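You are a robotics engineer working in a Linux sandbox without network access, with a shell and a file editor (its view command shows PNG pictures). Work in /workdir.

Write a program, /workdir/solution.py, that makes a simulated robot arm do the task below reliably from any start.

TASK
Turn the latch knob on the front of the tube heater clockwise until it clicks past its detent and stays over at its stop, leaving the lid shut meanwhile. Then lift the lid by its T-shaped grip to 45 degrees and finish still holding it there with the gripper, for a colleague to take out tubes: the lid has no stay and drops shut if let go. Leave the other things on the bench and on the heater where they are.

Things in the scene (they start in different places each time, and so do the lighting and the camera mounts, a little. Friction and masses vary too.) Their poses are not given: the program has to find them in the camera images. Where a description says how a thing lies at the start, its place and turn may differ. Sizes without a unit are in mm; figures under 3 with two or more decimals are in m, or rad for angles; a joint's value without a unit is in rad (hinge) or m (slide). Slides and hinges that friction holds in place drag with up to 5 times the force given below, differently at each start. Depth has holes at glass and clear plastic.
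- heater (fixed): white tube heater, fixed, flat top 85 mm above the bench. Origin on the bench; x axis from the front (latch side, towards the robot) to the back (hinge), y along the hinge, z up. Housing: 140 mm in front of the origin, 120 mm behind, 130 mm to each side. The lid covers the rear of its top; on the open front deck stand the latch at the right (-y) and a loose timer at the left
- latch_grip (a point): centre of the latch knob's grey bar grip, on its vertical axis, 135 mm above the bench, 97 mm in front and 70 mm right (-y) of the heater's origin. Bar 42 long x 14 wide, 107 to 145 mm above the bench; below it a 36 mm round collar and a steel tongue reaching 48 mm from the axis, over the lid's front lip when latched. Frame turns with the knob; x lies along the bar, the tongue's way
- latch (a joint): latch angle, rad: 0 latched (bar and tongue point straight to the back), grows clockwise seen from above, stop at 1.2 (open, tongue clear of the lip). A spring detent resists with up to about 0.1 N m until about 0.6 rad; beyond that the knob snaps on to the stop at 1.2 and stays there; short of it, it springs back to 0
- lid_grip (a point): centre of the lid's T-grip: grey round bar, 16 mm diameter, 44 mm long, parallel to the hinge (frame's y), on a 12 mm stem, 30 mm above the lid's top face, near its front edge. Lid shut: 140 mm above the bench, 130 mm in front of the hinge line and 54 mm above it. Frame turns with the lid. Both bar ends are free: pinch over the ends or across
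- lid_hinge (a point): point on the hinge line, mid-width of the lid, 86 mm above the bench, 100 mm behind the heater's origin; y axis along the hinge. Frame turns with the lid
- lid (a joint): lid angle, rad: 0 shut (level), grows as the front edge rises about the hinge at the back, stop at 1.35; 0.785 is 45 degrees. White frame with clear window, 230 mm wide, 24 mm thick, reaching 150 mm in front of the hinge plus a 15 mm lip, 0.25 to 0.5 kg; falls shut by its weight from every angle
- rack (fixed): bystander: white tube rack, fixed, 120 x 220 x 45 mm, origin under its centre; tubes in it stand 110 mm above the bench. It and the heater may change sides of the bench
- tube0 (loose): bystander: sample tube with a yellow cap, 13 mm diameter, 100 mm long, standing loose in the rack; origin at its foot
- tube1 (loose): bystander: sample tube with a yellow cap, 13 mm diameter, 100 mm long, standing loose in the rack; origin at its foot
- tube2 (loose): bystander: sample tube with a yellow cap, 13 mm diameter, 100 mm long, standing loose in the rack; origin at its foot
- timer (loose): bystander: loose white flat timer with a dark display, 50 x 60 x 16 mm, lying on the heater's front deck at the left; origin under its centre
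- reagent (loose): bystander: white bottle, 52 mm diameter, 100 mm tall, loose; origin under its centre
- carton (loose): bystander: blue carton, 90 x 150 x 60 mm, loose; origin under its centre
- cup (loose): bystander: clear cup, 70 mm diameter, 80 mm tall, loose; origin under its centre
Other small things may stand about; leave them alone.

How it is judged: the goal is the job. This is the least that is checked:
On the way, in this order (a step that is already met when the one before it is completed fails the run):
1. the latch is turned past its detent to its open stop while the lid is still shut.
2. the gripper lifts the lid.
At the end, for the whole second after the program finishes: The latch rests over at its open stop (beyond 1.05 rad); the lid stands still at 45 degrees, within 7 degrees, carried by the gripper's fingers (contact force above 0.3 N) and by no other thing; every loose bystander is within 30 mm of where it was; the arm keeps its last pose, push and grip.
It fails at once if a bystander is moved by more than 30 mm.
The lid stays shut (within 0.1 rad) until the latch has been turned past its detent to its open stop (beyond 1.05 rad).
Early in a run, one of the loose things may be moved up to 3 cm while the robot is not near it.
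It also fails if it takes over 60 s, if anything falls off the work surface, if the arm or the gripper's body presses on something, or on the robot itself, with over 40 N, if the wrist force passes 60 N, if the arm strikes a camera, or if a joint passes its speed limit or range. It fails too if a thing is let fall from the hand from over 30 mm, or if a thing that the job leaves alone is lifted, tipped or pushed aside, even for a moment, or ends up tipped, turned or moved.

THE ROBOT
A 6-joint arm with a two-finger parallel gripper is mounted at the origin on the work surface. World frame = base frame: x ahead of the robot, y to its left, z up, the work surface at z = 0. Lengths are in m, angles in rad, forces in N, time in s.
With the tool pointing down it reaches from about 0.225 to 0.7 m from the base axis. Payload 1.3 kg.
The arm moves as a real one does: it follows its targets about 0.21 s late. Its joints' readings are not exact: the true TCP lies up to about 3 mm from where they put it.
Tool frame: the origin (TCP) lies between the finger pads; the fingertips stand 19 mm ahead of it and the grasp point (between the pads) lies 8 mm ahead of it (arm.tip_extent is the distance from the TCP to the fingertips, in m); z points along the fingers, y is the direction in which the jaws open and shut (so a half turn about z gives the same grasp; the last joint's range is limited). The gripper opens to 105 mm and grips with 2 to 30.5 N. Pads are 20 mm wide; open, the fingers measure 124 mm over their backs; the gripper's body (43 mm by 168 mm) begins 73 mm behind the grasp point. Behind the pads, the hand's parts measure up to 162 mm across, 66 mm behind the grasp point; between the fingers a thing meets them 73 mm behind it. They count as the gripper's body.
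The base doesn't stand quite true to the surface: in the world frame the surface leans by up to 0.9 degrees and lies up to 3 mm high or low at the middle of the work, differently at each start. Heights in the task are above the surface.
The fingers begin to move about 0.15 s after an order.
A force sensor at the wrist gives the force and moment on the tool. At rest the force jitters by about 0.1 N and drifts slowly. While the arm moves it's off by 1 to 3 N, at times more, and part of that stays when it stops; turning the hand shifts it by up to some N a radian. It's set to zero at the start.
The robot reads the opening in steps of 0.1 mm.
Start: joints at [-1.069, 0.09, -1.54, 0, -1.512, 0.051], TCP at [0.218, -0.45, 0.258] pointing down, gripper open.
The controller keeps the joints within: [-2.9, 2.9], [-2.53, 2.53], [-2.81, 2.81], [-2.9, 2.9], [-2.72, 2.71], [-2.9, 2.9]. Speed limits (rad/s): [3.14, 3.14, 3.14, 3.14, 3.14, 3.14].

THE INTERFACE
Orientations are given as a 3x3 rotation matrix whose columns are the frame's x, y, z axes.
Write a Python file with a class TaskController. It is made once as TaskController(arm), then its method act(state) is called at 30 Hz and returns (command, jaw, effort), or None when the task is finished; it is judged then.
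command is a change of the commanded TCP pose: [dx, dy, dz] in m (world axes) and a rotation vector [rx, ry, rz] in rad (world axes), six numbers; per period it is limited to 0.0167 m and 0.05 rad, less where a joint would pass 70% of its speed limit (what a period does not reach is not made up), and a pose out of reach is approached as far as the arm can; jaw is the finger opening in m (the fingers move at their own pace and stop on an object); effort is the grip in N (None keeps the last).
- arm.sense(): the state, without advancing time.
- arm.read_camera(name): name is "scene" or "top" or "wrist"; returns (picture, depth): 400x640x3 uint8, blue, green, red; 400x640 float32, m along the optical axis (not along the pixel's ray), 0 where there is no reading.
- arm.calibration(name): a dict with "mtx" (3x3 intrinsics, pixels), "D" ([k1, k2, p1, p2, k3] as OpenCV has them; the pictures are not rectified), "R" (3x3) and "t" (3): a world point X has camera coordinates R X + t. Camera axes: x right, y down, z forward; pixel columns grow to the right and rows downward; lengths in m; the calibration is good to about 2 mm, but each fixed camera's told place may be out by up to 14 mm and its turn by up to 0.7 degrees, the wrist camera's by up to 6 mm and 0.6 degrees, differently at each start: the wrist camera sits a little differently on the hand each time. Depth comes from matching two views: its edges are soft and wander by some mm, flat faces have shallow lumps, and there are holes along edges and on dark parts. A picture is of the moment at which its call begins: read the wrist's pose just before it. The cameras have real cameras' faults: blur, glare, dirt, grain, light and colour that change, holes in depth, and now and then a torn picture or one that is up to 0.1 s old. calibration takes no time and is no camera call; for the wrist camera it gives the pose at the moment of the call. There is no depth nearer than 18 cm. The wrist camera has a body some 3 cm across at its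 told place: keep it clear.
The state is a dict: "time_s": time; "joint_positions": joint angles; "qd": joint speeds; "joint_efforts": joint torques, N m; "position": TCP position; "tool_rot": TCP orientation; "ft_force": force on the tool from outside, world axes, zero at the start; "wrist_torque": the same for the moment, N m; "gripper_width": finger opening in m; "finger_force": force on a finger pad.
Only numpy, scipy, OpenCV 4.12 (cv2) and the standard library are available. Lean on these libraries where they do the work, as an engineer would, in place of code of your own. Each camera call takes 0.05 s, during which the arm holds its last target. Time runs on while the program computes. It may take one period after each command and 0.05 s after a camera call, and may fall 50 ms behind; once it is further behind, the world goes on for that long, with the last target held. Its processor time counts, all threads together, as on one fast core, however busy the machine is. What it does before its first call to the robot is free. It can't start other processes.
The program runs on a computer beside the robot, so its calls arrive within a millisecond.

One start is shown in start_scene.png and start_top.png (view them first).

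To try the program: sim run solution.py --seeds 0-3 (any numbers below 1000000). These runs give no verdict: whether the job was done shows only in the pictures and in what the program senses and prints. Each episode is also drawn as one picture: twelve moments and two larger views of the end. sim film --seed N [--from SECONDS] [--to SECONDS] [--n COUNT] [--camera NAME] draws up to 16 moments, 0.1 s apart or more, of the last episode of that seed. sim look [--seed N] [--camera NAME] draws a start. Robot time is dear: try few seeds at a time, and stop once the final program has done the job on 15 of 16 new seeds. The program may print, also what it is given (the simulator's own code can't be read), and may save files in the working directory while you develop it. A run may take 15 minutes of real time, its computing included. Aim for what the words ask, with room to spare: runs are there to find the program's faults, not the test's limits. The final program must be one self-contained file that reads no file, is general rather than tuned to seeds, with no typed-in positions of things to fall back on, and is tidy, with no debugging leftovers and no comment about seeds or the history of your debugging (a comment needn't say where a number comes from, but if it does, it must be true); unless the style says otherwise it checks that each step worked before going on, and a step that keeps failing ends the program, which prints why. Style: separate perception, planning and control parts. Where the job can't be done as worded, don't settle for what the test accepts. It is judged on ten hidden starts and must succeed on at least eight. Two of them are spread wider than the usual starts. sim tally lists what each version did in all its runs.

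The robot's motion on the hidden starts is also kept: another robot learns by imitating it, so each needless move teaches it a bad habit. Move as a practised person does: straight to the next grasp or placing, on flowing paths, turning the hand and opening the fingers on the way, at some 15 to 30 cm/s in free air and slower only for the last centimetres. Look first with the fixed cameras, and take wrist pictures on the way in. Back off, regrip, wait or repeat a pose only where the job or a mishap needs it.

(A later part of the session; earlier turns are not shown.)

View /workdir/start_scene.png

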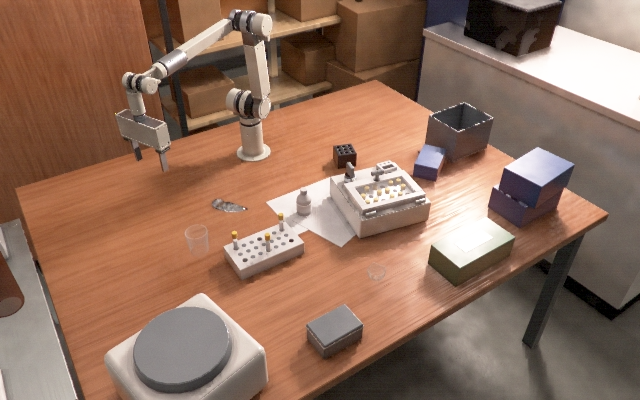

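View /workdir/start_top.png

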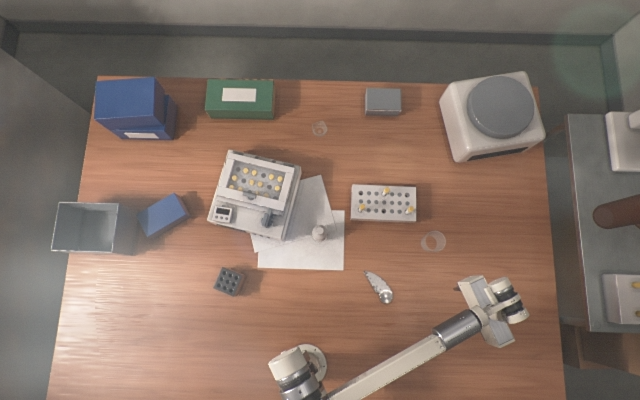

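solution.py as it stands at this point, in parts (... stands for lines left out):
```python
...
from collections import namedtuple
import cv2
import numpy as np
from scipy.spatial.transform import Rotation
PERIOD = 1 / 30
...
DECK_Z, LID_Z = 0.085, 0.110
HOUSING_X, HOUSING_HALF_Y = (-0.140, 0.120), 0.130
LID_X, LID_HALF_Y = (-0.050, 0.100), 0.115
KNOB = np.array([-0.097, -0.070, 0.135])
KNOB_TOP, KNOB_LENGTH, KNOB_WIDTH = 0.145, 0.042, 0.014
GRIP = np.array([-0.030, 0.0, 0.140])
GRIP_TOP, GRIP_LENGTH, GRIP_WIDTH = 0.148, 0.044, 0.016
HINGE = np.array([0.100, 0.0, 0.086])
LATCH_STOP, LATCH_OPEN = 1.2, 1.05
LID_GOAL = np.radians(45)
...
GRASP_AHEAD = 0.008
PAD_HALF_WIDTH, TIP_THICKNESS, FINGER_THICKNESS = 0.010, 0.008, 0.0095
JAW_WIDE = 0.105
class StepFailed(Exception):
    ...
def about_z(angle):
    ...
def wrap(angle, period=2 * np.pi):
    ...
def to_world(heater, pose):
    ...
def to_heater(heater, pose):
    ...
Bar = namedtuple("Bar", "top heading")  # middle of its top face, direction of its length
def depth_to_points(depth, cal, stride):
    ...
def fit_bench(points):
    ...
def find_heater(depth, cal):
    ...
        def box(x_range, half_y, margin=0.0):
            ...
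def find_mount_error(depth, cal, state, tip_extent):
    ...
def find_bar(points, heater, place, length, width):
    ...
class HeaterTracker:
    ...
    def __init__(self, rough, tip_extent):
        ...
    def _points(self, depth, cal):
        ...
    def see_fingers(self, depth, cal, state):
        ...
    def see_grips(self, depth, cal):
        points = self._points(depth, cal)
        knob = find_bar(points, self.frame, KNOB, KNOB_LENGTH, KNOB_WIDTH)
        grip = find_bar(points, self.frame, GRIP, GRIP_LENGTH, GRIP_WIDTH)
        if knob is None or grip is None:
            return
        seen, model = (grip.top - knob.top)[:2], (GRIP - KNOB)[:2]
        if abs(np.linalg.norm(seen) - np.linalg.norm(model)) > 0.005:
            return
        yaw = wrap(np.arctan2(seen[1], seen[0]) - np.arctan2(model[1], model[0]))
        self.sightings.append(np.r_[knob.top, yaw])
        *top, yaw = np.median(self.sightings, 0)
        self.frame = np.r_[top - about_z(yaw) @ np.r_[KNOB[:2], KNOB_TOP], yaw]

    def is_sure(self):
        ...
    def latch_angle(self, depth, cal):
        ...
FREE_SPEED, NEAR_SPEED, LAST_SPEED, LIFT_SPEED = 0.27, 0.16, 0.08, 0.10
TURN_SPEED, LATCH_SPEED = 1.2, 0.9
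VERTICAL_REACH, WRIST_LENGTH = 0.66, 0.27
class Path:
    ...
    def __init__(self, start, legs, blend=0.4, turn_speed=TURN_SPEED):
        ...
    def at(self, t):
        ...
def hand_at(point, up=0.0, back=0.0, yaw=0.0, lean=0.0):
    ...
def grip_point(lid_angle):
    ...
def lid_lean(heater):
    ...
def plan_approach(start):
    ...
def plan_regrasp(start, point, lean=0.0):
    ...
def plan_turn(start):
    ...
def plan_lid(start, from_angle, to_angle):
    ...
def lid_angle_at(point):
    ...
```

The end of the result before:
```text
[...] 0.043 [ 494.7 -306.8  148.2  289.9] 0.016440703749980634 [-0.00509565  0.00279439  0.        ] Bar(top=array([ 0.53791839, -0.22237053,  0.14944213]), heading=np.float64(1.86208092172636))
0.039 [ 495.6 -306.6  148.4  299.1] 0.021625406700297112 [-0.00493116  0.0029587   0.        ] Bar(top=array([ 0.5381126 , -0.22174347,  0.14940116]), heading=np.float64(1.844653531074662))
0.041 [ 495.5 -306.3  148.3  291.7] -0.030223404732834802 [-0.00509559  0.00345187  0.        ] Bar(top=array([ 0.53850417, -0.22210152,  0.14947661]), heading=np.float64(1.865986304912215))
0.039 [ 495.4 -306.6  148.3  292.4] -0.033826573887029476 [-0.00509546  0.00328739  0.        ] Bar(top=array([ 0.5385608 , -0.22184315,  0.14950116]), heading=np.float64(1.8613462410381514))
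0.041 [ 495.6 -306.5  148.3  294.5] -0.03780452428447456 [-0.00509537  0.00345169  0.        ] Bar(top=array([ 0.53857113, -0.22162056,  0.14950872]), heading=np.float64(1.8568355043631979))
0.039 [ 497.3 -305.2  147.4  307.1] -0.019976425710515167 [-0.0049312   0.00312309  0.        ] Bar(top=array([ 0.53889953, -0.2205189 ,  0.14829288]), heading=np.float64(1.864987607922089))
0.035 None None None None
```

```bash
cd /workdir; python3 - <<'E'
s=open('solution.py').read()
s=s.replace('''        self.sightings.append(np.r_[knob.top, yaw])
''','''        yaw += wrap(grip.heading - np.pi / 2 - yaw, np.pi) / 2
        self.sightings.append(np.r_[knob.top, yaw])
''')
s+='''

# ------------------------------------------------------------------- control

MAX_STEP, MAX_TURN = 0.014, 0.047
ARM_LAG = 0.21
FORCE_LIMIT, FORCE_SLACK, YIELD_RATE = 30.0, 3.0, 0.0006
KNOB_JAW, KNOB_EFFORT = 0.040, 25.0
GRIP_JAW, GRIP_EFFORT = 0.072, 22.0
ATTEMPTS = 3


class Hand:
    """Streams hand poses, given in the heater's frame, to the arm. Its moves are generators."""

    def __init__(self, arm, tracker):
        self.arm, self.tracker = arm, tracker
        state = arm.sense()
        self.position, self.rotation = state["position"], state["tool_rot"]
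        self.frame = tracker.frame.copy()
        self.pose = self.measured()
        self.jaw, self.effort = JAW_WIDE, KNOB_EFFORT
        self.rest_force = state["ft_force"]
        self.yielding = False
        self.give = np.zeros(3)

    def time(self):
        return self.arm.sense()["time_s"]

    def width(self):
        return self.arm.sense()["gripper_width"]

    def force(self):
        return self.arm.sense()["ft_force"] - self.rest_force

    def tare(self):
        self.rest_force = self.arm.sense()["ft_force"]

    def measured(self):
        """Where the hand is, less what it has given way to contact forces."""
        state = self.arm.sense()
        rot = state["tool_rot"]
        yaw = np.arctan2(rot[0, 1], -rot[1, 1])
        lean = np.arcsin(rot[2, 0])
        return to_heater(self.frame, np.r_[state["position"] + GRASP_AHEAD * rot[:, 2], yaw, lean])

    def step(self):
        """One period's command towards self.pose."""
        self.frame += 0.2 * (self.tracker.frame - self.frame)
        if self.yielding:
            force = self.force()
            size = np.linalg.norm(force)
            if size > FORCE_SLACK:
                self.give += YIELD_RATE * PERIOD * force * (1 - FORCE_SLACK / size)
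        *point, yaw, lean = to_world(self.frame, self.pose)
        rotation = Rotation.from_euler("ZYX", [yaw, -lean, np.pi]).as_matrix()
        move = point + self.give - GRASP_AHEAD * rotation[:, 2] - self.position
        turn = Rotation.from_matrix(rotation @ self.rotation.T).as_rotvec()
        move /= max(1.0, np.linalg.norm(move) / MAX_STEP)
        turn /= max(1.0, np.linalg.norm(turn) / MAX_TURN)
        self.position = self.position + move
        self.rotation = Rotation.from_rotvec(turn).as_matrix() @ self.rotation
        return np.r_[move, turn], self.jaw, self.effort

    def follow(self, path, cues=(), force_limit=FORCE_LIMIT):
        """Follow a path, calling each (time, action) cue as it falls due.

        Returns False if it was cut short, by too much force or by a cue returning False.
        """
        cues = sorted(cues, key=lambda cue: cue[0])
        start, t = self.time(), 0.0
        while t < path.duration:
            if cues and t >= cues[0][0] and cues.pop(0)[1]() is False:
                return False
            if np.linalg.norm(self.force()) > force_limit:
                self.pose = self.measured()
                self.give[:] = 0
                return False
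            t = self.time() + PERIOD - start
            self.pose = path.at(t)
            yield self.step()
        return True

    def wait(self, limit, until=lambda: False):
        end = self.time() + limit
        while self.time() < end and not until():
            yield self.step()

    def set_jaw(self, jaw):
        self.jaw = jaw

    def grasp(self, width, effort):
        """Close on a bar, centring on it by feel. Returns whether it is held."""
        self.tare()
        self.jaw, self.effort, self.yielding = 0.0, effort, True

        def holds():
            return abs(self.width() - width) < 0.003 and self.arm.sense()["finger_force"] > effort / 2

        yield from self.wait(2.0, lambda: holds() and np.linalg.norm(self.force()) < 2 * FORCE_SLACK)
        return holds()

    def release(self, jaw):
        clear = min(self.width() + 0.008, jaw - 0.002)
        self.jaw, self.yielding = jaw, False
        yield from self.wait(1.0, lambda: self.width() > clear)


class TaskController:
    def __init__(self, arm):
        self.arm = arm
        self.tracker = self.hand = None
        self.job = self.run()

    def act(self, state):
        try:
            return next(self.job, None)
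        except StepFailed as failure:
            print(f"Stopped: {failure}")
            return None

    def run(self):
        self.locate_heater()
        yield from self.approach_knob()
        yield from self.open_latch()
        yield from self.lift_lid()

    def wrist_view(self):
        state, cal = self.arm.sense(), self.arm.calibration("wrist")
        return self.arm.read_camera("wrist")[1], cal, state

    def look(self):
        depth, cal, state = self.wrist_view()
        self.tracker.see_fingers(depth, cal, state)
        self.tracker.see_grips(depth, cal)

    def locate_heater(self):
        for camera in ("top", "scene") * ATTEMPTS:
            rough = find_heater(self.arm.read_camera(camera)[1], self.arm.calibration(camera))
            if rough is not None:
                self.tracker = HeaterTracker(rough, self.arm.tip_extent)
                self.tracker.see_fingers(*self.wrist_view())
                self.hand = Hand(self.arm, self.tracker)
                return
        raise StepFailed("the fixed cameras do not show the heater")

    def approach_knob(self):
        hand = self.hand
        for _ in range(ATTEMPTS):
            hand.jaw = JAW_WIDE
            path = plan_approach(hand.pose)
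            in_view = path.arrivals[0]
            cues = [(in_view + delay, self.look) for delay in (0.0, 0.17, 0.34, 0.5)]
            cues += [(in_view + 0.51, self.tracker.is_sure),
                     (in_view + 0.52, lambda: hand.set_jaw(KNOB_JAW))]
            if (yield from hand.follow(path, cues)):
                return
        raise StepFailed("could not see the two grips well enough to reach the knob")

    def open_latch(self):
        """Turn the knob to its stop, then move on to the lid's grip, checking the latch on the way."""
        hand = self.hand
        for _ in range(ATTEMPTS):
            turned = False
            if (yield from hand.grasp(KNOB_WIDTH, KNOB_EFFORT)):
                yield from hand.follow(plan_turn(hand.pose))
                yield from hand.wait(0.6, lambda: -hand.measured()[3] > LATCH_STOP - 0.03)
                turned = -hand.measured()[3] > LATCH_OPEN and abs(hand.width() - KNOB_WIDTH) < 0.003
            yield from hand.release(GRIP_JAW if turned else KNOB_JAW)
            if turned:
                return
            yield from hand.follow(plan_regrasp(hand.pose, KNOB))
        raise StepFailed("the latch would not turn to its stop")

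    def lift_lid(self):
        hand = self.hand
        for _ in range(ATTEMPTS):
            hand.tare()
            reached = yield from hand.follow(plan_regrasp(hand.pose, GRIP, lid_lean(hand.frame)))
            if reached and (yield from hand.grasp(GRIP_LENGTH, GRIP_EFFORT)):
                yield from hand.follow(plan_lid(hand.pose, 0.0, LID_GOAL))
                yield from hand.wait(0.4)
                print(np.degrees(lid_angle_at(hand.measured()[:3])))
                return
            yield from hand.release(GRIP_JAW)
        raise StepFailed("could not lift the lid")
'''
open('solution.py','w').write(s)
E
cat > dev/wrap.py <<'E'

import pickle,os
_Base=TaskController
class _Arm:
    def __init__(s,a): s.a=a; s.pics=[]; s.tip_extent=a.tip_extent
    def sense(s): return s.a.sense()
    def calibration(s,n): return s.a.calibration(n)
    def read_camera(s,n):
        st,c=s.a.sense(),s.a.calibration(n); r=s.a.read_camera(n); s.pics.append((n,st,c,*r)); return r
class TaskController(_Base):
    def __init__(s,arm): super().__init__(_Arm(arm)); s.log=[]
    def act(s,st):
        r=super().act(st); h=s.hand
        if h: s.log.append((st,h.pose.copy(),h.measured(),h.give.copy(),h.force(),h.jaw,h.frame.copy()))
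        if r is None:
            for n in ('scene','scene','top','wrist'): s.arm.read_camera(n)
            print('id',os.getpid(),'frame',h.frame.round(4),'mount',np.median(s.tracker.mount_errors,0).round(4),len(s.tracker.mount_errors),'sight',len(s.tracker.sightings),(np.ptp(s.tracker.sightings,axis=0)*1e3).round(1),'give',(h.give*1e3).round(1))
            pickle.dump((s.log,s.arm.pics),open('/workdir/logs/%d.pkl'%os.getpid(),'wb'))
        return r
E
cat > dev/pl.py <<'E'
import pickle,sys,numpy as np
np.set_printoptions(suppress=True,linewidth=200)
log,pics=pickle.load(open('logs/%s.pkl'%sys.argv[1],'rb'))
t0=float(sys.argv[2]); k=int(sys.argv[3])
for st,p,m,g,f,j,fr in log[::k]:
    if st['time_s']>t0: print('%.2f'%st['time_s'],(m*1e3).round(0),'e',((m-p)*1e3).round(0),'g',(g*1e3).round(1),'F',f.round(1),'Tz %.2f'%st['wrist_torque'][2],'w %.1f/%d ff %.1f'%(st['gripper_width']*1e3,j*1e3,st['finger_force']))
E
mkdir -p logs; cat solution.py dev/wrap.py > dev/run.py; sim run dev/run.py --seeds 0-1; for f in logs/*; do python3 dev/pl.py $(basename $f .pkl) 2 3; done
```

```text
seed 0: ran (12.88 s, 0.05 s of it while the program computed)
  peaks (forces smoothed over 0.04 s; joint_speed as a share of its limit): {'wrist_N': 12.14, 'joint_speed': 0.37}
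  printed:
    44.572110313382446
    id 6494 frame [ 0.5941  0.1952  0.0063 -0.2569] mount [0.0007 0.0043 0.    ] 5 sight 3 [ 2.4  0.4  0.4 12.9] give [-3.  -3.2  1. ]
seed 1: ran (11.62 s, 0.06 s of it while the program computed)
  peaks (forces smoothed over 0.04 s; joint_speed as a share of its limit): {'wrist_N': 7.31, 'joint_speed': 0.33}
  printed:
    44.16740628887698
    id 6493 frame [ 0.5694 -0.2113  0.0029  0.2838] mount [-0.0049  0.0028  0.    ] 5 sight 3 [ 0.3  0.2  0.1 10.8] give [-2.  -1.5  0.9]
seed 0 drawn, picture: /workdir/pics/film_14_0.png
seed 1 drawn, picture: /workdir/pics/film_14_1.png
2 run
2.11 [-108.  -61.  222.   -5.  100.] e [-10.   9.  30.  -5.  57.] g [0. 0. 0.] F [1.4 5.2 0.1] Tz 0.09 w 104.9/105 ff 0.0
2.26 [-105.  -63.  210.    1.   79.] e [-7.  7. 30.  1. 57.] g [0. 0. 0.] F [1.6 5.5 0.7] Tz 0.09 w 104.9/40 ff 0.0
2.36 [-102.  -65.  198.    2.   56.] e [-5.  5. 29.  2. 49.] g [0. 0. 0.] F [1.1 5.  0.8] Tz 0.09 w 104.9/40 ff 0.0
2.46 [-100.  -67.  186.    2.   34.] e [-3.  3. 25.  2. 33.] g [0. 0. 0.] F [1.  4.9 0.1] Tz 0.08 w 94.2/40 ff 0.0
2.56 [-99. -68. 175.   2.  18.] e [-2.  2. 22.  2. 18.] g [0. 0. 0.] F [ 1.2  5.6 -0.5] Tz 0.09 w 72.9/40 ff 0.0
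2.66 [-97. -70. 166.   1.  11.] e [-0.  0. 21.  1. 11.] g [0. 0. 0.] F [1.2 4.9 0.4] Tz 0.08 w 50.3/40 ff 0.0
2.76 [-96. -71. 159.   1.   8.] e [ 1. -1. 20.  1.  8.] g [0. 0. 0.] F [1.  4.7 1.1] Tz 0.10 w 41.3/40 ff 0.0
2.86 [-96. -71. 150.   0.   5.] e [ 1. -1. 15.  0.  5.] g [0. 0. 0.] F [ 1.4  5.2 -0.5] Tz 0.09 w 40.1/40 ff 0.0
2.96 [-97. -70. 142.   0.   2.] e [ 0. -0.  9.  0.  2.] g [0. 0. 0.] F [0.5 4.8 0.2] Tz 0.09 w 40.0/40 ff 0.0
3.06 [-97. -70. 138.   0.   1.] e [ 0. -0.  5.  0.  1.] g [0. 0. 0.] F [ 1.3  4.7 -0. ] Tz 0.09 w 40.0/40 ff 0.0
3.16 [-97. -70. 135.   0.   1.] e [ 0. -0.  2.  0.  1.] g [0. 0. 0.] F [ 0.3 -0.1 -0.3] Tz 0.09 w 40.0/0 ff 0.0
3.26 [-97. -70. 134.   0.   1.] e [ 0. -0.  1.  0.  1.] g [0. 0. 0.] F [ 0.4  0.1 -0.1] Tz 0.08 w 40.0/0 ff 0.0
3.36 [-97. -70. 134.   0.   1.] e [ 0. -0.  1.  0.  1.] g [0. 0. 0.] F [-0.2  0.3 -0.2] Tz 0.09 w 29.2/0 ff 0.0
3.46 [-97. -69. 134.   1.   0.] e [0. 1. 1. 1. 0.] g [-0.   0.   0.1] F [-3.2  3.4  4.9] Tz 0.16 w 13.9/0 ff 25.0
3.56 [-97. -69. 134.   1.   0.] e [0. 1. 1. 3. 0.] g [-0.1  0.1  0.2] F [-3.   3.1  3.7] Tz 0.15 w 13.9/0 ff 25.0
3.66 [-97. -69. 134.   1.   0.] e [ 0.  1.  1. 27.  0.] g [-0.2  0.2  0.3] F [-3.2  3.1  3.4] Tz 0.16 w 13.9/0 ff 25.0
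3.76 [-97. -69. 134.  -7.   0.] e [ 0.  1.  1. 85.  0.] g [-0.3  0.3  0.4] F [-3.1  3.4  4.1] Tz 0.21 w 13.9/0 ff 25.0
3.86 [-97. -69. 134. -35.   0.] e [  0.   1.   1. 145.   0.] g [-0.4  0.4  0.5] F [-3.2  3.5  5. ] Tz 0.20 w 13.9/0 ff 25.0
3.96 [-97. -70. 134. -88.   0.] e [  0.   0.   1. 182.   0.] g [-0.5  0.5  0.7] F [-3.3  2.7  4.6] Tz 0.20 w 13.9/0 ff 25.0
4.06 [ -97.  -70.  134. -161.    0.] e [  0.   0.   1. 199.   0.] g [-0.6  0.6  0.9] F [-2.1  2.1  5. ] Tz 0.19 w 13.9/0 ff 25.0
4.16 [ -97.  -70.  134. -243.    0.] e [  0.   0.   1. 207.   0.] g [-0.7  0.6  1. ] F [-2.1  0.7  5.1] Tz 0.18 w 13.9/0 ff 25.0
4.26 [ -97.  -70.  134. -329.    0.] e [  0.  -0.   1. 210.   0.] g [-0.7  0.6  1.1] F [-1.9 -1.   4.7] Tz 0.16 w 13.9/0 ff 25.0
4.36 [ -97.  -70.  134. -418.    0.] e [ -0.  -0.   1. 212.   0.] g [-0.8  0.6  1.2] F [-1.3 -1.6  4.7] Tz 0.14 w 13.9/0 ff 25.0
4.46 [ -97.  -70.  134. -508.    1.] e [ -0.  -0.   1. 212.   1.] g [-0.8  0.5  1.3] F [-1.9 -2.8  4.2] Tz 0.12 w 13.9/0 ff 25.0
4.56 [ -97.  -71.  134. -597.    1.] e [ -0.  -1.   1. 213.   1.] g [-0.8  0.4  1.4] F [-1.6 -3.8  3.8] Tz 0.10 w 13.9/0 ff 25.0
4.66 [ -97.  -71.  134. -687.    1.] e [ -0.  -1.   1. 213.   1.] g [-0.9  0.3  1.5] F [-1.6 -5.3  2.7] Tz 0.09 w 13.9/0 ff 25.0
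4.76 [ -97.  -71.  134. -777.    1.] e [ -0.  -1.   1. 213.   1.] g [-1.   0.1  1.6] F [-1.9 -6.3  2.8] Tz 0.07 w 13.9/0 ff 25.0
4.86 [ -98.  -71.  134. -867.    2.] e [ -1.  -1.   1. 212.   2.] g [-1.  -0.1  1.7] F [-2.4 -5.8  2.8] Tz 0.04 w 13.9/0 ff 25.0
4.96 [ -98.  -71.  134. -957.    2.] e [ -1.  -1.   1. 199.   2.] g [-1.1 -0.3  1.8] F [-3.7 -6.6  2.9] Tz 0.02 w 13.9/0 ff 25.0
5.06 [  -98.   -71.   134. -1044.     2.] e [ -1.  -1.   1. 150.   2.] g [-1.3 -0.6  1.9] F [-4.5 -5.7  3.8] Tz -0.01 w 13.9/0 ff 25.0
5.16 [  -98.   -71.   134. -1114.     2.] e [-1. -1.  1. 86.  2.] g [-1.5 -0.8  2.1] F [-4.4 -6.   4. ] Tz -0.02 w 13.9/0 ff 25.0
5.26 [  -98.   -71.   134. -1159.     2.] e [-1. -1.  1. 41.  2.] g [-1.6 -1.   2.2] F [-4.3 -4.9  3.5] Tz -0.03 w 13.9/0 ff 25.0
5.36 [  -98.   -71.   134. -1181.     2.] e [-1. -1.  1. 19.  2.] g [-1.7 -1.1  2.3] F [-2.7 -5.8  3. ] Tz -0.04 w 13.9/72 ff 25.0
5.46 [  -98.   -71.   134. -1192.     2.] e [-1. -1.  1.  8.  2.] g [-1.7 -1.1  2.3] F [-1.5 -6.8  2.5] Tz -0.04 w 13.9/72 ff 25.0
5.56 [  -98.   -70.   133. -1196.    -3.] e [-1.  0. -0.  4. -3.] g [-1.7 -1.1  2.3] F [0. 0. 0.] Tz 0.02 w 24.7/72 ff 0.0
5.66 [  -99.   -70.   133. -1198.    -3.] e [-2.  0. -1.  2. -3.] g [-1.7 -1.1  2.3] F [-0.8 -0.1 -0. ] Tz 0.01 w 46.0/72 ff 0.0
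5.76 [  -99.   -70.   134. -1199.    -2.] e [-2.  0. -7.  1. -2.] g [-1.7 -1.1  2.3] F [-0.7 -0.1 -0.3] Tz 0.02 w 66.6/72 ff 0.0
5.86 [  -99.   -69.   135. -1199.    -5.] e [ -3.   1. -19.  -2.  -5.] g [-1.7 -1.1  2.3] F [-0.5 -0.4 -0.5] Tz 0.01 w 71.4/72 ff 0.0
5.96 [ -100.   -68.   141. -1199.    -7.] e [ -5.  -0. -25. -36.  -7.] g [-1.7 -1.1  2.3] F [-1.1 -0.2 -1.1] Tz 0.00 w 72.0/72 ff 0.0
6.06 [  -99.   -69.   152. -1191.    -3.] e [  -9.   -6.  -18. -116.   -3.] g [-1.7 -1.1  2.3] F [-0.3 -0.6  0.2] Tz 0.01 w 72.0/72 ff 0.0
6.16 [  -98.   -69.   163. -1156.     1.] e [ -14.  -13.   -8. -199.    1.] g [-1.7 -1.1  2.3] F [-0.1 -0.2 -0.3] Tz 0.00 w 72.0/72 ff 0.0
6.26 [  -94.   -65.   169. -1085.     2.] e [ -17.  -16.   -2. -247.    2.] g [-1.7 -1.1  2.3] F [-0.4  0.5  0.4] Tz 0.02 w 72.0/72 ff 0.0
6.36 [ -88.  -59.  172. -988.    1.] e [ -18.  -18.   -0. -270.    1.] g [-1.7 -1.1  2.3] F [-0.3  0.8 -0.4] Tz 0.03 w 72.0/72 ff 0.0
6.46 [ -82.  -53.  173. -878.    1.] e [ -19.  -18.    1. -280.    1.] g [-1.7 -1.1  2.3] F [-0.1  0.7 -0.6] Tz 0.03 w 72.0/72 ff 0.0
6.56 [ -76.  -46.  174. -762.    0.] e [ -19.  -18.    1. -285.    0.] g [-1.7 -1.1  2.3] F [0.1 1.6 0. ] Tz 0.05 w 72.0/72 ff 0.0
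6.66 [ -69.  -39.  175. -644.    0.] e [ -19.  -18.    1. -286.    0.] g [-1.7 -1.1  2.3] F [-0.2  1.1 -0.5] Tz 0.04 w 72.0/72 ff 0.0
6.76 [ -63.  -32.  175. -525.    0.] e [ -19.  -18.    1. -287.    0.] g [-1.7 -1.1  2.3] F [0.5 2.1 0.3] Tz 0.05 w 72.0/72 ff 0.0
6.86 [ -56.  -25.  176. -405.    1.] e [ -19.  -18.    2. -284.    1.] g [-1.7 -1.1  2.3] F [ 0.6  3.6 -0.4] Tz 0.07 w 72.0/72 ff 0.0
6.96 [ -49.  -18.  177. -286.    2.] e [ -17.  -16.    5. -251.    2.] g [-1.7 -1.1  2.3] F [-0.8  3.8 -0. ] Tz 0.08 w 72.0/72 ff 0.0
7.06 [ -43.  -12.  178. -176.    3.] e [ -13.  -12.   12. -173.    3.] g [-1.7 -1.1  2.3] F [ 0.2  3.6 -0.4] Tz 0.08 w 72.0/72 ff 0.0
7.16 [-38.  -7. 178. -93.   5.] e [ -8.  -7.  19. -93.   5.] g [-1.7 -1.1  2.3] F [-0.4  5.  -0.4] Tz 0.09 w 72.0/72 ff 0.0
7.26 [-34.  -5. 177. -45.  11.] e [ -4.  -5.  26. -45.  11.] g [-1.7 -1.1  2.3] F [-0.1  3.9  0.1] Tz 0.09 w 72.0/72 ff 0.0
7.36 [-32.  -4. 170. -21.  11.] e [ -2.  -4.  26. -21.  11.] g [-1.7 -1.1  2.3] F [-0.9  4.   0.6] Tz 0.09 w 72.0/72 ff 0.0
7.46 [-32.  -3. 160. -10.   6.] e [ -2.  -3.  20. -10.   6.] g [-1.7 -1.1  2.3] F [0.2 4.1 0.5] Tz 0.08 w 72.0/72 ff 0.0
7.56 [-32.  -1. 152.  -4.   2.] e [-2. -1. 12. -4.  2.] g [-1.7 -1.1  2.3] F [-0.2  4.  -0.5] Tz 0.09 w 72.0/72 ff 0.0
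7.66 [-32.  -1. 147.  -2.   1.] e [-2. -1.  7. -2.  1.] g [-1.7 -1.1  2.3] F [0. 0. 0.] Tz 0.08 w 72.0/0 ff 0.0
7.76 [-32.  -1. 144.  -1.   1.] e [-2. -1.  4. -1.  1.] g [-1.7 -1.1  2.3] F [ 0.7 -0.1  0.1] Tz 0.08 w 72.0/0 ff 0.0
7.86 [-32.  -1. 144.  -0.   1.] e [-2. -1.  4. -0.  1.] g [-1.7 -1.1  2.3] F [ 0.7  0.2 -0.2] Tz 0.09 w 67.0/0 ff 0.0
7.96 [-32.  -1. 143.  -0.   1.] e [-2. -1.  3. -0.  1.] g [-1.7 -1.1  2.3] F [ 0.6  0.1 -0.3] Tz 0.09 w 47.3/0 ff 0.0
8.06 [-32.  -0. 143.   0.   1.] e [-2. -0.  3.  0.  1.] g [-1.8 -1.   2.4] F [-3.   2.3  3.9] Tz 0.00 w 43.9/0 ff 22.0
8.16 [-32.  -0. 143.   0.   1.] e [-2. -0.  2.  0.  1.] g [-1.8 -0.9  2.5] F [-2.6  2.3  3.5] Tz 0.00 w 43.9/0 ff 22.0
8.26 [-32.  -0. 143.   0.   1.] e [-4. -0. -1.  0.  1.] g [-1.9 -0.9  2.6] F [-2.6  2.3  3.6] Tz -0.00 w 43.9/0 ff 22.0
8.36 [-32.  -0. 143.   0.   0.] e [-7. -0. -7.  0.  0.] g [-1.9 -0.8  2.6] F [-0.5  0.7  2. ] Tz -0.08 w 43.9/0 ff 22.0
8.46 [-32.  -0. 144.   0.  -3.] e [-11.  -0. -14.   0.  -3.] g [-1.9 -0.9  2.6] F [ 1.9 -1.6 -3.9] Tz -0.01 w 43.9/0 ff 22.0
8.56 [-30.  -0. 148.   0.  -6.] e [-14.  -0. -18.   0.  -6.] g [-1.8 -0.9  2.4] F [ 1.3 -2.3 -5.7] Tz 0.11 w 43.9/0 ff 22.0
8.66 [-26.  -0. 156.   0.  -6.] e [-16.  -0. -18.   0.  -6.] g [-1.8 -1.   2.3] F [-0.7 -1.3 -4.9] Tz 0.15 w 43.9/0 ff 22.0
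8.76 [-20.  -0. 164.   0.  -4.] e [-17.  -0. -17.   0.  -4.] g [-1.9 -1.   2.2] F [-1.2 -0.6 -3.8] Tz 0.14 w 43.9/0 ff 22.0
8.86 [-14.  -0. 173.   1.  -3.] e [-18.  -0. -16.   1.  -3.] g [-1.9 -1.   2.1] F [-2.3 -0.8 -3. ] Tz 0.14 w 43.9/0 ff 22.0
8.96 [ -7.  -0. 181.   1.  -2.] e [-19.  -0. -14.   1.  -2.] g [-1.9 -1.   2.1] F [-2.2 -0.2 -3.6] Tz 0.14 w 43.9/0 ff 22.0
9.06 [ -0.  -0. 188.   1.  -1.] e [-20.  -0. -13.   1.  -1.] g [-1.9 -1.   2. ] F [-1.  -0.8 -3.9] Tz 0.15 w 43.9/0 ff 22.0
9.16 [  7.  -1. 195.   1.  -1.] e [-21.  -1. -12.   1.  -1.] g [-2.  -1.   1.9] F [-1.2 -0.7 -3.5] Tz 0.13 w 43.9/0 ff 22.0
9.26 [ 15.  -1. 201.   1.  -1.] e [-21.  -1. -10.   1.  -1.] g [-2.  -1.   1.9] F [-1.  -0.7 -3.6] Tz 0.15 w 43.9/0 ff 22.0
9.36 [ 23.  -1. 206.   1.  -1.] e [-19.  -1.  -8.   1.  -1.] g [-2.  -1.   1.8] F [-1.1 -1.6 -4. ] Tz 0.13 w 43.9/0 ff 22.0
9.46 [ 30.  -1. 211.   1.  -1.] e [-15.  -1.  -5.   1.  -1.] g [-2.  -1.1  1.7] F [-0.7 -1.  -4.7] Tz 0.14 w 43.9/0 ff 22.0
9.56 [ 36.  -1. 214.   0.  -0.] e [-10.  -1.  -2.   0.  -0.] g [-2.  -1.1  1.7] F [-0.1 -1.3 -4. ] Tz 0.15 w 43.9/0 ff 22.0
9.66 [ 40.  -1. 216.   0.  -0.] e [-6. -1. -0.  0. -0.] g [-2.  -1.1  1.6] F [-0.4 -2.2 -4.4] Tz 0.16 w 43.9/0 ff 22.0
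9.76 [ 42.  -1. 217.   0.  -0.] e [-4. -1.  1.  0. -0.] g [-2.  -1.2  1.4] F [-0.2 -2.3 -4.8] Tz 0.18 w 43.9/0 ff 22.0
9.86 [ 43.  -1. 217.  -0.  -1.] e [-3. -1.  1. -0. -1.] g [-2.  -1.3  1.3] F [-0.2 -2.6 -5.4] Tz 0.19 w 43.9/0 ff 22.0
9.96 [ 43.  -1. 217.  -0.  -0.] e [-3. -1.  1. -0. -0.] g [-2.  -1.3  1.1] F [-0.1 -2.9 -5.5] Tz 0.20 w 43.9/0 ff 22.0
10.06 [ 43.  -1. 217.  -0.  -0.] e [-3. -1.  1. -0. -0.] g [-2.  -1.4  0.9] F [ 0.  -3.  -5.8] Tz 0.21 w 43.9/0 ff 22.0
2.05 [-145. -341.  256. -349.  101.] e [ -7. -64.   0. -82. -14.] g [0. 0. 0.] F [-2.  -0.3 -0.2] Tz 0.01 w 104.9/105 ff 0.0
2.15 [-142. -315.  257. -314.  108.] e [ -8. -64.  -0. -81. -14.] g [0. 0. 0.] F [-3.7  0.2 -1. ] Tz 0.01 w 104.9/105 ff 0.0
2.25 [-139. -288.  257. -279.  116.] e [ -8. -65.  -0. -81. -14.] g [0. 0. 0.] F [-3.1 -0.5  0. ] Tz 0.00 w 104.9/105 ff 0.0
2.35 [-136. -262.  258. -245.  123.] e [ -8. -65.   0. -81. -14.] g [0. 0. 0.] F [-3.4 -0.6 -0.8] Tz 0.01 w 104.9/105 ff 0.0
2.45 [-133. -235.  259. -210.  130.] e [ -8. -65.   0. -81. -14.] g [0. 0. 0.] F [-3.9  0.1 -1. ] Tz 0.01 w 104.9/105 ff 0.0
2.55 [-129. -208.  259. -176.  137.] e [ -8. -65.   0. -81. -14.] g [0. 0. 0.] F [-4.  -0.8 -0.8] Tz 0.00 w 104.9/105 ff 0.0
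2.65 [-126. -182.  260. -141.  144.] e [ -8. -65.   1. -81. -13.] g [0. 0. 0.] F [-3.7 -0.9 -0.7] Tz 0.01 w 104.9/105 ff 0.0
2.75 [-123. -155.  261. -106.  151.] e [ -8. -62.   3. -76. -10.] g [0. 0. 0.] F [-3.8 -0.2 -1.6] Tz 0.01 w 104.9/105 ff 0.0
2.85 [-120. -129.  261.  -73.  157.] e [ -8. -51.   7. -63.   1.] g [0. 0. 0.] F [-4.1 -1.6 -0.2] Tz 0.02 w 104.9/105 ff 0.0
3.00 [-115.  -97.  258.  -32.  160.] e [ -8. -27.  19. -31.  27.] g [0. 0. 0.] F [-5.  -2.  -0.3] Tz 0.02 w 104.9/105 ff 0.0
3.15 [-107.  -80.  246.  -20.  149.] e [ -4. -10.  24. -20.  48.] g [0. 0. 0.] F [-4.4 -0.9 -1. ] Tz 0.02 w 104.9/105 ff 0.0
3.30 [-103.  -73.  230.  -10.  122.] e [ -3.  -3.  26. -10.  54.] g [0. 0. 0.] F [-4.6 -1.3 -1.1] Tz 0.03 w 104.9/105 ff 0.0
3.45 [-101.  -71.  215.   -6.   91.] e [-3. -1. 28. -6. 58.] g [0. 0. 0.] F [-4.9 -1.2 -0.1] Tz 0.02 w 104.9/105 ff 0.0
3.55 [-100.  -70.  204.   -5.   69.] e [-2. -0. 29. -5. 55.] g [0. 0. 0.] F [-4.6 -1.8 -0.6] Tz 0.03 w 104.9/40 ff 0.0
3.65 [-98. -70. 192.  -4.  46.] e [-1. -0. 26. -4. 42.] g [0. 0. 0.] F [-5.3 -1.2 -0.5] Tz 0.03 w 104.1/40 ff 0.0
3.75 [-97. -71. 180.  -3.  27.] e [-0. -1. 24. -3. 27.] g [0. 0. 0.] F [-4.9 -1.3 -0.7] Tz 0.03 w 87.5/40 ff 0.0
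3.85 [-96. -70. 172.  -2.  17.] e [ 1.  0. 23. -2. 17.] g [0. 0. 0.] F [-4.7 -1.4  0.1] Tz 0.03 w 65.4/40 ff 0.0
3.95 [-95. -69. 164.  -1.  12.] e [ 2.  1. 22. -1. 12.] g [0. 0. 0.] F [-4.8 -1.  -0.2] Tz 0.03 w 45.0/40 ff 0.0
4.05 [-96. -70. 155.  -1.   8.] e [ 1.  0. 19. -1.  8.] g [0. 0. 0.] F [-4.8 -1.3 -0.2] Tz 0.03 w 40.6/40 ff 0.0
4.15 [-96. -70. 147.  -0.   5.] e [ 1. -0. 13. -0.  5.] g [0. 0. 0.] F [-5.1 -1.3 -0.2] Tz 0.04 w 40.1/40 ff 0.0
4.25 [-96. -70. 141.  -0.   3.] e [ 1. -0.  8. -0.  3.] g [0. 0. 0.] F [-4.8 -1.5  0.1] Tz 0.04 w 40.0/40 ff 0.0
4.35 [-97. -70. 137.   0.   3.] e [ 0. -0.  4.  0.  3.] g [0. 0. 0.] F [-5.  -1.6 -0.4] Tz 0.03 w 40.0/40 ff 0.0
4.45 [-97. -70. 136.   0.   3.] e [ 0. -0.  3.  0.  3.] g [0. 0. 0.] F [0.4 0.2 0. ] Tz 0.03 w 40.0/0 ff 0.0
4.55 [-96. -70. 135.   0.   3.] e [ 1. -0.  2.  0.  3.] g [0. 0. 0.] F [0.5 0.2 0.4] Tz 0.04 w 39.1/0 ff 0.0
4.65 [-96. -70. 135.   0.   3.] e [ 1. -0.  2.  0.  3.] g [0. 0. 0.] F [0.4 0.2 0.3] Tz 0.04 w 22.5/0 ff 0.0
4.75 [-96. -70. 135.  -1.   3.] e [ 1.  0.  2. -1.  3.] g [0. 0. 0.] F [0.8 2.2 1.9] Tz -0.22 w 13.9/0 ff 24.9
4.85 [-96. -70. 135.  -1.   3.] e [ 1.  0.  2. 13.  3.] g [0. 0. 0.] F [0.8 2.4 0.9] Tz -0.22 w 13.9/0 ff 24.9
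4.95 [-96. -70. 135.  -4.   3.] e [ 1.  0.  2. 63.  3.] g [0. 0. 0.] F [0.5 3.5 0.9] Tz -0.12 w 13.9/0 ff 24.9
5.05 [-96. -70. 135. -21.   3.] e [  1.   0.   2. 129.   3.] g [0.  0.1 0. ] F [-0.2  4.   1.2] Tz 0.17 w 13.9/0 ff 24.9
5.15 [-96. -70. 135. -67.   3.] e [  1.   0.   2. 173.   3.] g [-0.   0.1  0. ] F [-0.9  3.5  0.8] Tz 0.17 w 13.9/0 ff 24.9
5.25 [ -97.  -70.  135. -134.    3.] e [  0.  -0.   2. 196.   3.] g [-0.   0.1  0. ] F [-0.2  2.1  1.6] Tz 0.15 w 13.9/0 ff 24.9
5.35 [ -97.  -70.  135. -214.    3.] e [  0.  -0.   2. 206.   3.] g [-0.   0.2  0.1] F [0.1 2.6 2.4] Tz 0.15 w 13.9/0 ff 24.9
5.45 [ -97.  -71.  135. -299.    2.] e [  0.  -1.   2. 211.   2.] g [-0.   0.2  0.1] F [-0.4  1.5  2.2] Tz 0.14 w 13.9/0 ff 24.9
5.55 [ -97.  -71.  135. -388.    2.] e [  0.  -1.   2. 212.   2.] g [-0.   0.2  0.1] F [-0.4  0.9  3.2] Tz 0.13 w 13.9/0 ff 24.9
5.65 [ -97.  -71.  135. -477.    3.] e [  0.  -1.   2. 213.   3.] g [-0.   0.2  0.1] F [-1.1  0.1  3.8] Tz 0.11 w 13.9/0 ff 24.9
5.75 [ -97.  -71.  135. -567.    3.] e [ -0.  -1.   2. 213.   3.] g [-0.   0.1  0.2] F [-0.8 -1.1  4. ] Tz 0.09 w 13.9/0 ff 24.9
5.85 [ -97.  -72.  135. -657.    3.] e [ -0.  -2.   2. 213.   3.] g [-0.   0.1  0.2] F [-1.1 -1.7  4.2] Tz 0.08 w 13.9/0 ff 24.9
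5.95 [ -97.  -72.  135. -747.    3.] e [ -0.  -2.   2. 213.   3.] g [-0.1  0.   0.4] F [-0.9 -2.2  5.2] Tz 0.06 w 13.9/0 ff 24.9
6.05 [ -98.  -72.  135. -837.    4.] e [ -1.  -2.   2. 213.   4.] g [-0.1 -0.   0.6] F [-2.  -2.7  5.6] Tz 0.04 w 13.9/0 ff 24.9
6.15 [ -98.  -72.  135. -927.    4.] e [ -1.  -2.   2. 207.   4.] g [-0.2 -0.1  0.7] F [-2.3 -2.5  6.2] Tz 0.03 w 13.9/0 ff 24.9
6.25 [  -98.   -73.   135. -1015.     5.] e [ -1.  -3.   2. 171.   5.] g [-0.3 -0.2  1. ] F [-3.2 -2.8  6.6] Tz 0.01 w 13.9/0 ff 24.9
6.35 [  -98.   -73.   135. -1093.     5.] e [ -1.  -3.   2. 107.   5.] g [-0.4 -0.3  1.2] F [-3.  -2.7  7.1] Tz 0.00 w 13.9/0 ff 24.9
6.45 [  -99.   -73.   135. -1146.     6.] e [-2. -3.  2. 54.  6.] g [-0.5 -0.4  1.5] F [-3.  -2.2  6.6] Tz -0.01 w 13.9/0 ff 24.9
6.55 [  -99.   -73.   135. -1175.     6.] e [-2. -3.  2. 25.  6.] g [-0.6 -0.5  1.6] F [-2.9 -2.2  6.4] Tz -0.02 w 13.9/72 ff 24.9
6.65 [  -99.   -73.   135. -1189.     6.] e [-2. -3.  2. 11.  6.] g [-0.6 -0.5  1.6] F [-2.2 -1.8  6.6] Tz -0.02 w 13.9/72 ff 24.9
6.75 [  -98.   -72.   135. -1194.     5.] e [-1. -2.  2.  6.  5.] g [-0.6 -0.5  1.6] F [7.6 0.8 0.8] Tz -0.00 w 18.8/72 ff 0.0
6.85 [  -98.   -72.   135. -1197.     5.] e [-1. -2.  1.  3.  5.] g [-0.6 -0.5  1.6] F [ 0.7 -0.1  0.4] Tz 0.00 w 38.6/72 ff 0.0
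6.95 [  -98.   -72.   135. -1199.     5.] e [-1. -2. -3.  1.  5.] g [-0.6 -0.5  1.6] F [ 0.  -0.   0.1] Tz 0.00 w 61.1/72 ff 0.0
7.05 [  -98.   -72.   135. -1199.     5.] e [ -1.  -2. -15.   0.   5.] g [-0.6 -0.5  1.6] F [ 0.6 -0.2  0.3] Tz 0.00 w 70.7/72 ff 0.0
7.15 [  -99.   -73.   137. -1200.     6.] e [ -3.  -4. -25. -19.   6.] g [-0.6 -0.5  1.6] F [ 0.3  0.  -0.2] Tz 0.00 w 71.8/72 ff 0.0
7.25 [  -98.   -72.   147. -1196.     5.] e [ -6.  -7. -22. -87.   4.] g [-0.6 -0.5  1.6] F [-0.1 -0.1 -0.8] Tz -0.01 w 72.0/72 ff 0.0
7.35 [  -95.   -70.   159. -1170.     4.] e [  -9.  -12.  -12. -173.    1.] g [-0.6 -0.5  1.6] F [0.8 0.  0.9] Tz -0.01 w 72.0/72 ff 0.0
7.45 [  -91.   -67.   170. -1111.     3.] e [ -12.  -16.   -2. -234.   -2.] g [-0.6 -0.5  1.6] F [-0.5  0.6  0.7] Tz -0.00 w 72.0/72 ff 0.0
7.55 [  -86.   -61.   175. -1022.     3.] e [ -13.  -17.    3. -264.   -3.] g [-0.6 -0.5  1.6] F [-0.3  0.5  0.3] Tz -0.01 w 72.0/72 ff 0.0
7.65 [ -80.  -55.  177. -915.    6.] e [ -14.  -18.    5. -278.   -3.] g [-0.6 -0.5  1.6] F [-1.9 -0.   0.1] Tz -0.01 w 72.0/72 ff 0.0
7.75 [ -73.  -49.  178. -801.    8.] e [ -15.  -18.    5. -283.   -2.] g [-0.6 -0.5  1.6] F [-2.6  0.7  0.4] Tz 0.00 w 72.0/72 ff 0.0
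7.85 [ -67.  -42.  179. -683.   10.] e [ -15.  -19.    5. -286.   -1.] g [-0.6 -0.5  1.6] F [-2.2  0.7  0.3] Tz 0.00 w 72.0/72 ff 0.0
7.95 [ -60.  -35.  179. -564.   13.] e [ -15.  -19.    6. -287.   -0.] g [-0.6 -0.5  1.6] F [-3.7  0.9  0.5] Tz 0.01 w 72.0/72 ff 0.0
8.05 [ -54.  -28.  180. -445.   15.] e [ -15.  -19.    6. -287.    0.] g [-0.6 -0.5  1.6] F [-4.3  1.  -0.6] Tz 0.02 w 72.0/72 ff 0.0
8.15 [ -47.  -21.  181. -325.   18.] e [ -14.  -18.    7. -268.    1.] g [-0.6 -0.5  1.6] F [-5.5 -0.2  0. ] Tz 0.02 w 72.0/72 ff 0.0
8.25 [ -40.  -14.  181. -210.   20.] e [ -10.  -14.   12. -203.    3.] g [-0.6 -0.5  1.6] F [-5.1 -0.5  0.3] Tz 0.02 w 72.0/72 ff 0.0
8.35 [ -35.   -9.  180. -117.   23.] e [  -5.   -9.   18. -117.    5.] g [-0.6 -0.5  1.6] F [-6.2 -0.9  0.8] Tz 0.03 w 72.0/72 ff 0.0
8.45 [-32.  -5. 176. -58.  23.] e [ -2.  -5.  22. -58.   5.] g [-0.6 -0.5  1.6] F [-6.5 -0.3  0.7] Tz 0.03 w 72.0/72 ff 0.0
8.55 [-30.  -3. 170. -28.  24.] e [  0.  -3.  24. -28.   7.] g [-0.6 -0.5  1.6] F [-6.4 -0.8 -0. ] Tz 0.03 w 72.0/72 ff 0.0
8.65 [-28.  -1. 164. -13.  27.] e [  2.  -1.  23. -13.   9.] g [-0.6 -0.5  1.6] F [-6.2 -1.6 -0.1] Tz 0.03 w 72.0/72 ff 0.0
8.75 [-29.  -1. 155.  -6.  24.] e [ 1. -1. 15. -6.  7.] g [-0.6 -0.5  1.6] F [-5.9 -0.5 -0. ] Tz 0.03 w 72.0/72 ff 0.0
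8.85 [-30.  -1. 149.  -3.  21.] e [ 0. -1.  9. -3.  4.] g [-0.6 -0.5  1.6] F [-6.7 -0.5 -0.5] Tz 0.03 w 72.0/72 ff 0.0
8.95 [-30.  -1. 145.  -1.  20.] e [ 0. -1.  5. -1.  3.] g [-0.6 -0.5  1.6] F [-0.5 -0.2  0.4] Tz 0.04 w 72.0/0 ff 0.0
9.05 [-30.  -1. 144.  -0.  21.] e [ 0. -1.  4. -0.  3.] g [-0.6 -0.5  1.6] F [-0.1 -0.4  0.4] Tz 0.04 w 71.1/0 ff 0.0
9.15 [-30.  -1. 144.  -0.  21.] e [ 0. -1.  4. -0.  3.] g [-0.6 -0.5  1.6] F [ 0.1 -0.2  0.6] Tz 0.03 w 54.5/0 ff 0.0
9.25 [-30.  -2. 143.   0.  21.] e [ 0. -2.  3.  0.  3.] g [-0.7 -0.5  1.7] F [-2.7 -3.1  3.9] Tz -0.07 w 43.9/0 ff 22.0
9.35 [-30.  -2. 143.   0.  20.] e [-0. -2.  3.  0.  3.] g [-0.8 -0.6  1.8] F [-2.9 -2.7  3.8] Tz -0.05 w 43.9/0 ff 22.0
9.45 [-30.  -2. 143.   0.  20.] e [-1. -2.  2.  0.  3.] g [-0.8 -0.7  1.9] F [-2.7 -3.   3.7] Tz -0.05 w 43.9/0 ff 22.0
9.55 [-30.  -2. 143.   0.  20.] e [-3. -2. -2.  0.  3.] g [-0.9 -0.8  2. ] F [-2.5 -3.5  4. ] Tz -0.07 w 43.9/0 ff 22.0
9.65 [-30.  -2. 144.   1.  20.] e [-6. -2. -9.  1.  3.] g [-0.9 -0.9  2.1] F [ 1.1 -3.3 -0. ] Tz -0.13 w 43.9/0 ff 22.0
9.75 [-29.  -2. 145.   1.  15.] e [-11.  -2. -16.   1.  -2.] g [-0.9 -0.9  2. ] F [ 2.  -2.  -4.5] Tz -0.14 w 43.9/0 ff 22.0
9.85 [-27.  -2. 150.   2.  13.] e [-14.  -2. -19.   2.  -5.] g [-0.9 -1.   1.9] F [ 0.3 -1.5 -4.4] Tz -0.02 w 43.9/0 ff 22.0
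9.95 [-23.  -2. 158.   2.  12.] e [-15.  -2. -18.   2.  -5.] g [-0.9 -1.   1.7] F [-2.9 -2.8 -3.6] Tz 0.02 w 43.9/0 ff 22.0
10.05 [-17.  -2. 167.   1.  14.] e [-16.  -2. -17.   1.  -4.] g [-1.1 -1.1  1.6] F [-5.  -3.7 -2.3] Tz 0.03 w 43.9/0 ff 22.0
10.15 [-11.  -2. 176.   0.  14.] e [-18.  -2. -15.   0.  -3.] g [-1.2 -1.3  1.6] F [-5.4 -4.1 -2. ] Tz 0.01 w 43.9/0 ff 22.0
10.25 [ -4.  -3. 183.   0.  15.] e [-19.  -3. -14.   0.  -3.] g [-1.5 -1.4  1.5] F [-6.6 -4.9 -1. ] Tz 0.01 w 43.9/0 ff 22.0
10.35 [  3.  -3. 191.  -0.  15.] e [-20.  -3. -12.  -0.  -2.] g [-1.7 -1.7  1.5] F [-5.7 -5.9 -1.4] Tz 0.02 w 43.9/0 ff 22.0
10.45 [ 10.  -3. 197.  -0.  16.] e [-20.  -3. -11.  -0.  -1.] g [-1.9 -1.8  1.4] F [-5.5 -4.9 -1.4] Tz 0.02 w 43.9/0 ff 22.0
10.55 [ 18.  -4. 203.  -1.  16.] e [-20.  -4.  -9.  -1.  -1.] g [-2.1 -2.   1.4] F [-4.7 -5.5 -0.7] Tz 0.01 w 43.9/0 ff 22.0
10.65 [ 26.  -4. 209.  -1.  17.] e [-17.  -4.  -6.  -1.  -0.] g [-2.2 -2.3  1.4] F [-4.3 -5.9 -0.6] Tz 0.02 w 43.9/0 ff 22.0
10.75 [ 34.  -4. 213.  -1.  17.] e [-12.  -4.  -3.  -1.   0.] g [-2.4 -2.5  1.4] F [-4.6 -5.7 -1. ] Tz 0.02 w 43.9/0 ff 22.0
10.85 [ 39.  -4. 216.  -1.  18.] e [-7. -4. -0. -1.  1.] g [-2.5 -2.6  1.3] F [-4.1 -5.1 -1.8] Tz 0.01 w 43.9/0 ff 22.0
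10.95 [ 42.  -5. 217.  -1.  18.] e [-4. -5.  1. -1.  1.] g [-2.6 -2.8  1.3] F [-3.3 -4.6 -1.9] Tz 0.00 w 43.9/0 ff 22.0
11.05 [ 44.  -5. 218.  -1.  18.] e [-3. -5.  2. -1.  1.] g [-2.7 -2.9  1.2] F [-3.2 -3.9 -2. ] Tz -0.01 w 43.9/0 ff 22.0
11.15 [ 44.  -5. 218.  -1.  18.] e [-2. -5.  2. -1.  0.] g [-2.8 -3.   1.1] F [-3.5 -3.7 -2.5] Tz -0.04 w 43.9/0 ff 22.0
11.25 [ 44.  -5. 218.  -1.  18.] e [-2. -5.  2. -1.  1.] g [-2.9 -3.1  1.1] F [-3.3 -3.6 -2.5] Tz -0.05 w 43.9/0 ff 22.0
11.35 [ 44.  -5. 218.  -1.  18.] e [-2. -5.  2. -1.  1.] g [-3.  -3.2  1. ] F [-3.3 -3.5 -2.6] Tz -0.07 w 43.9/0 ff 22.0
```

View /workdir/pics/film_14_0.png

```bash
cd /workdir; sim film --seed 1 --from 3 --to 10.5 --n 16 --camera wrist
```

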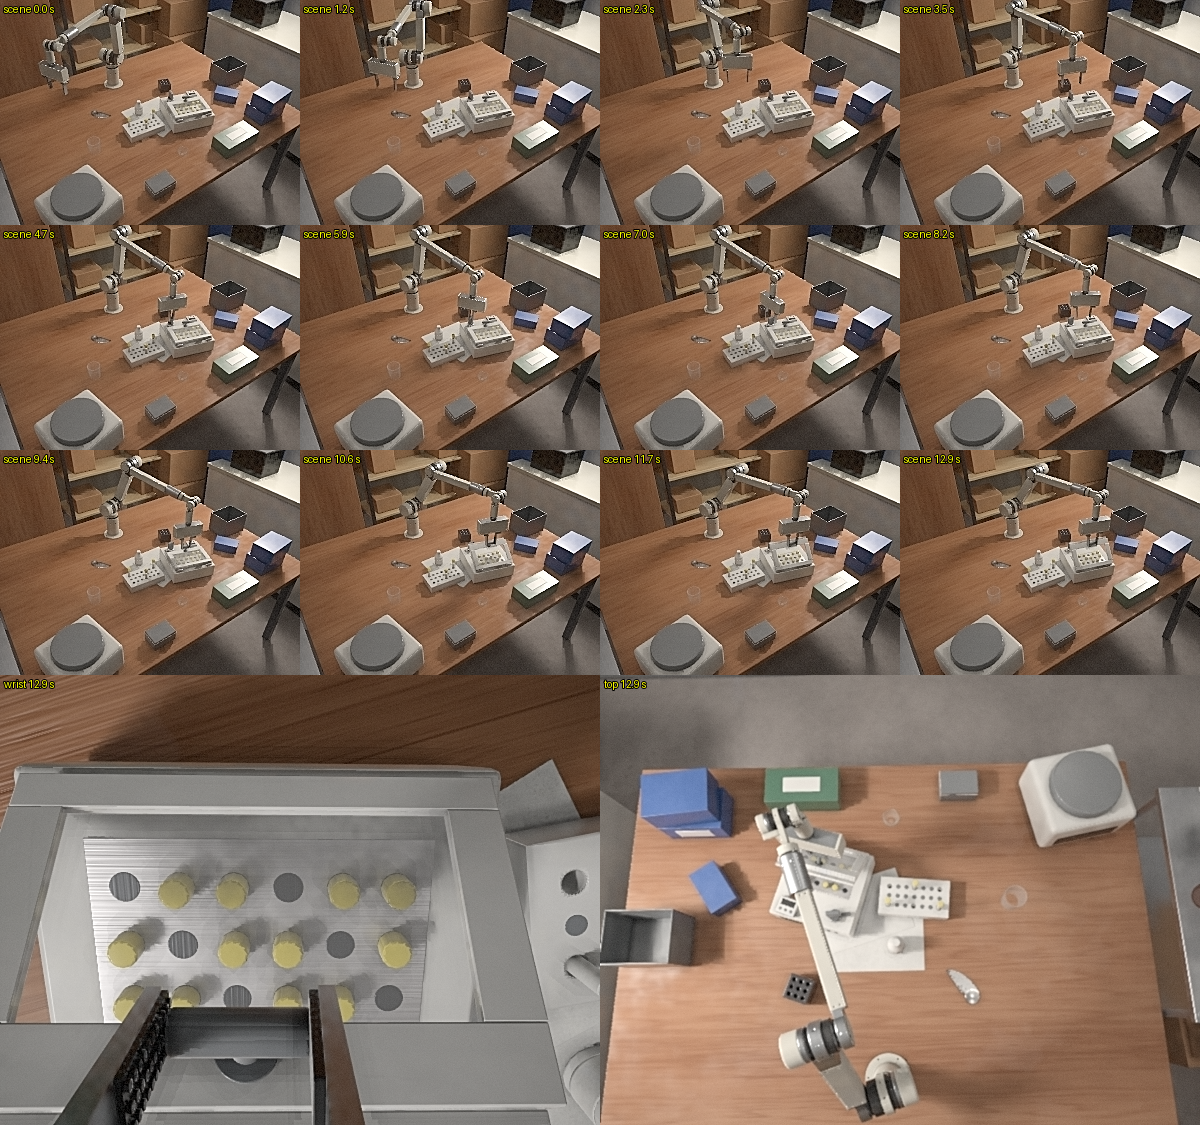

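```text
picture: /workdir/pics/part_0_1.png
```

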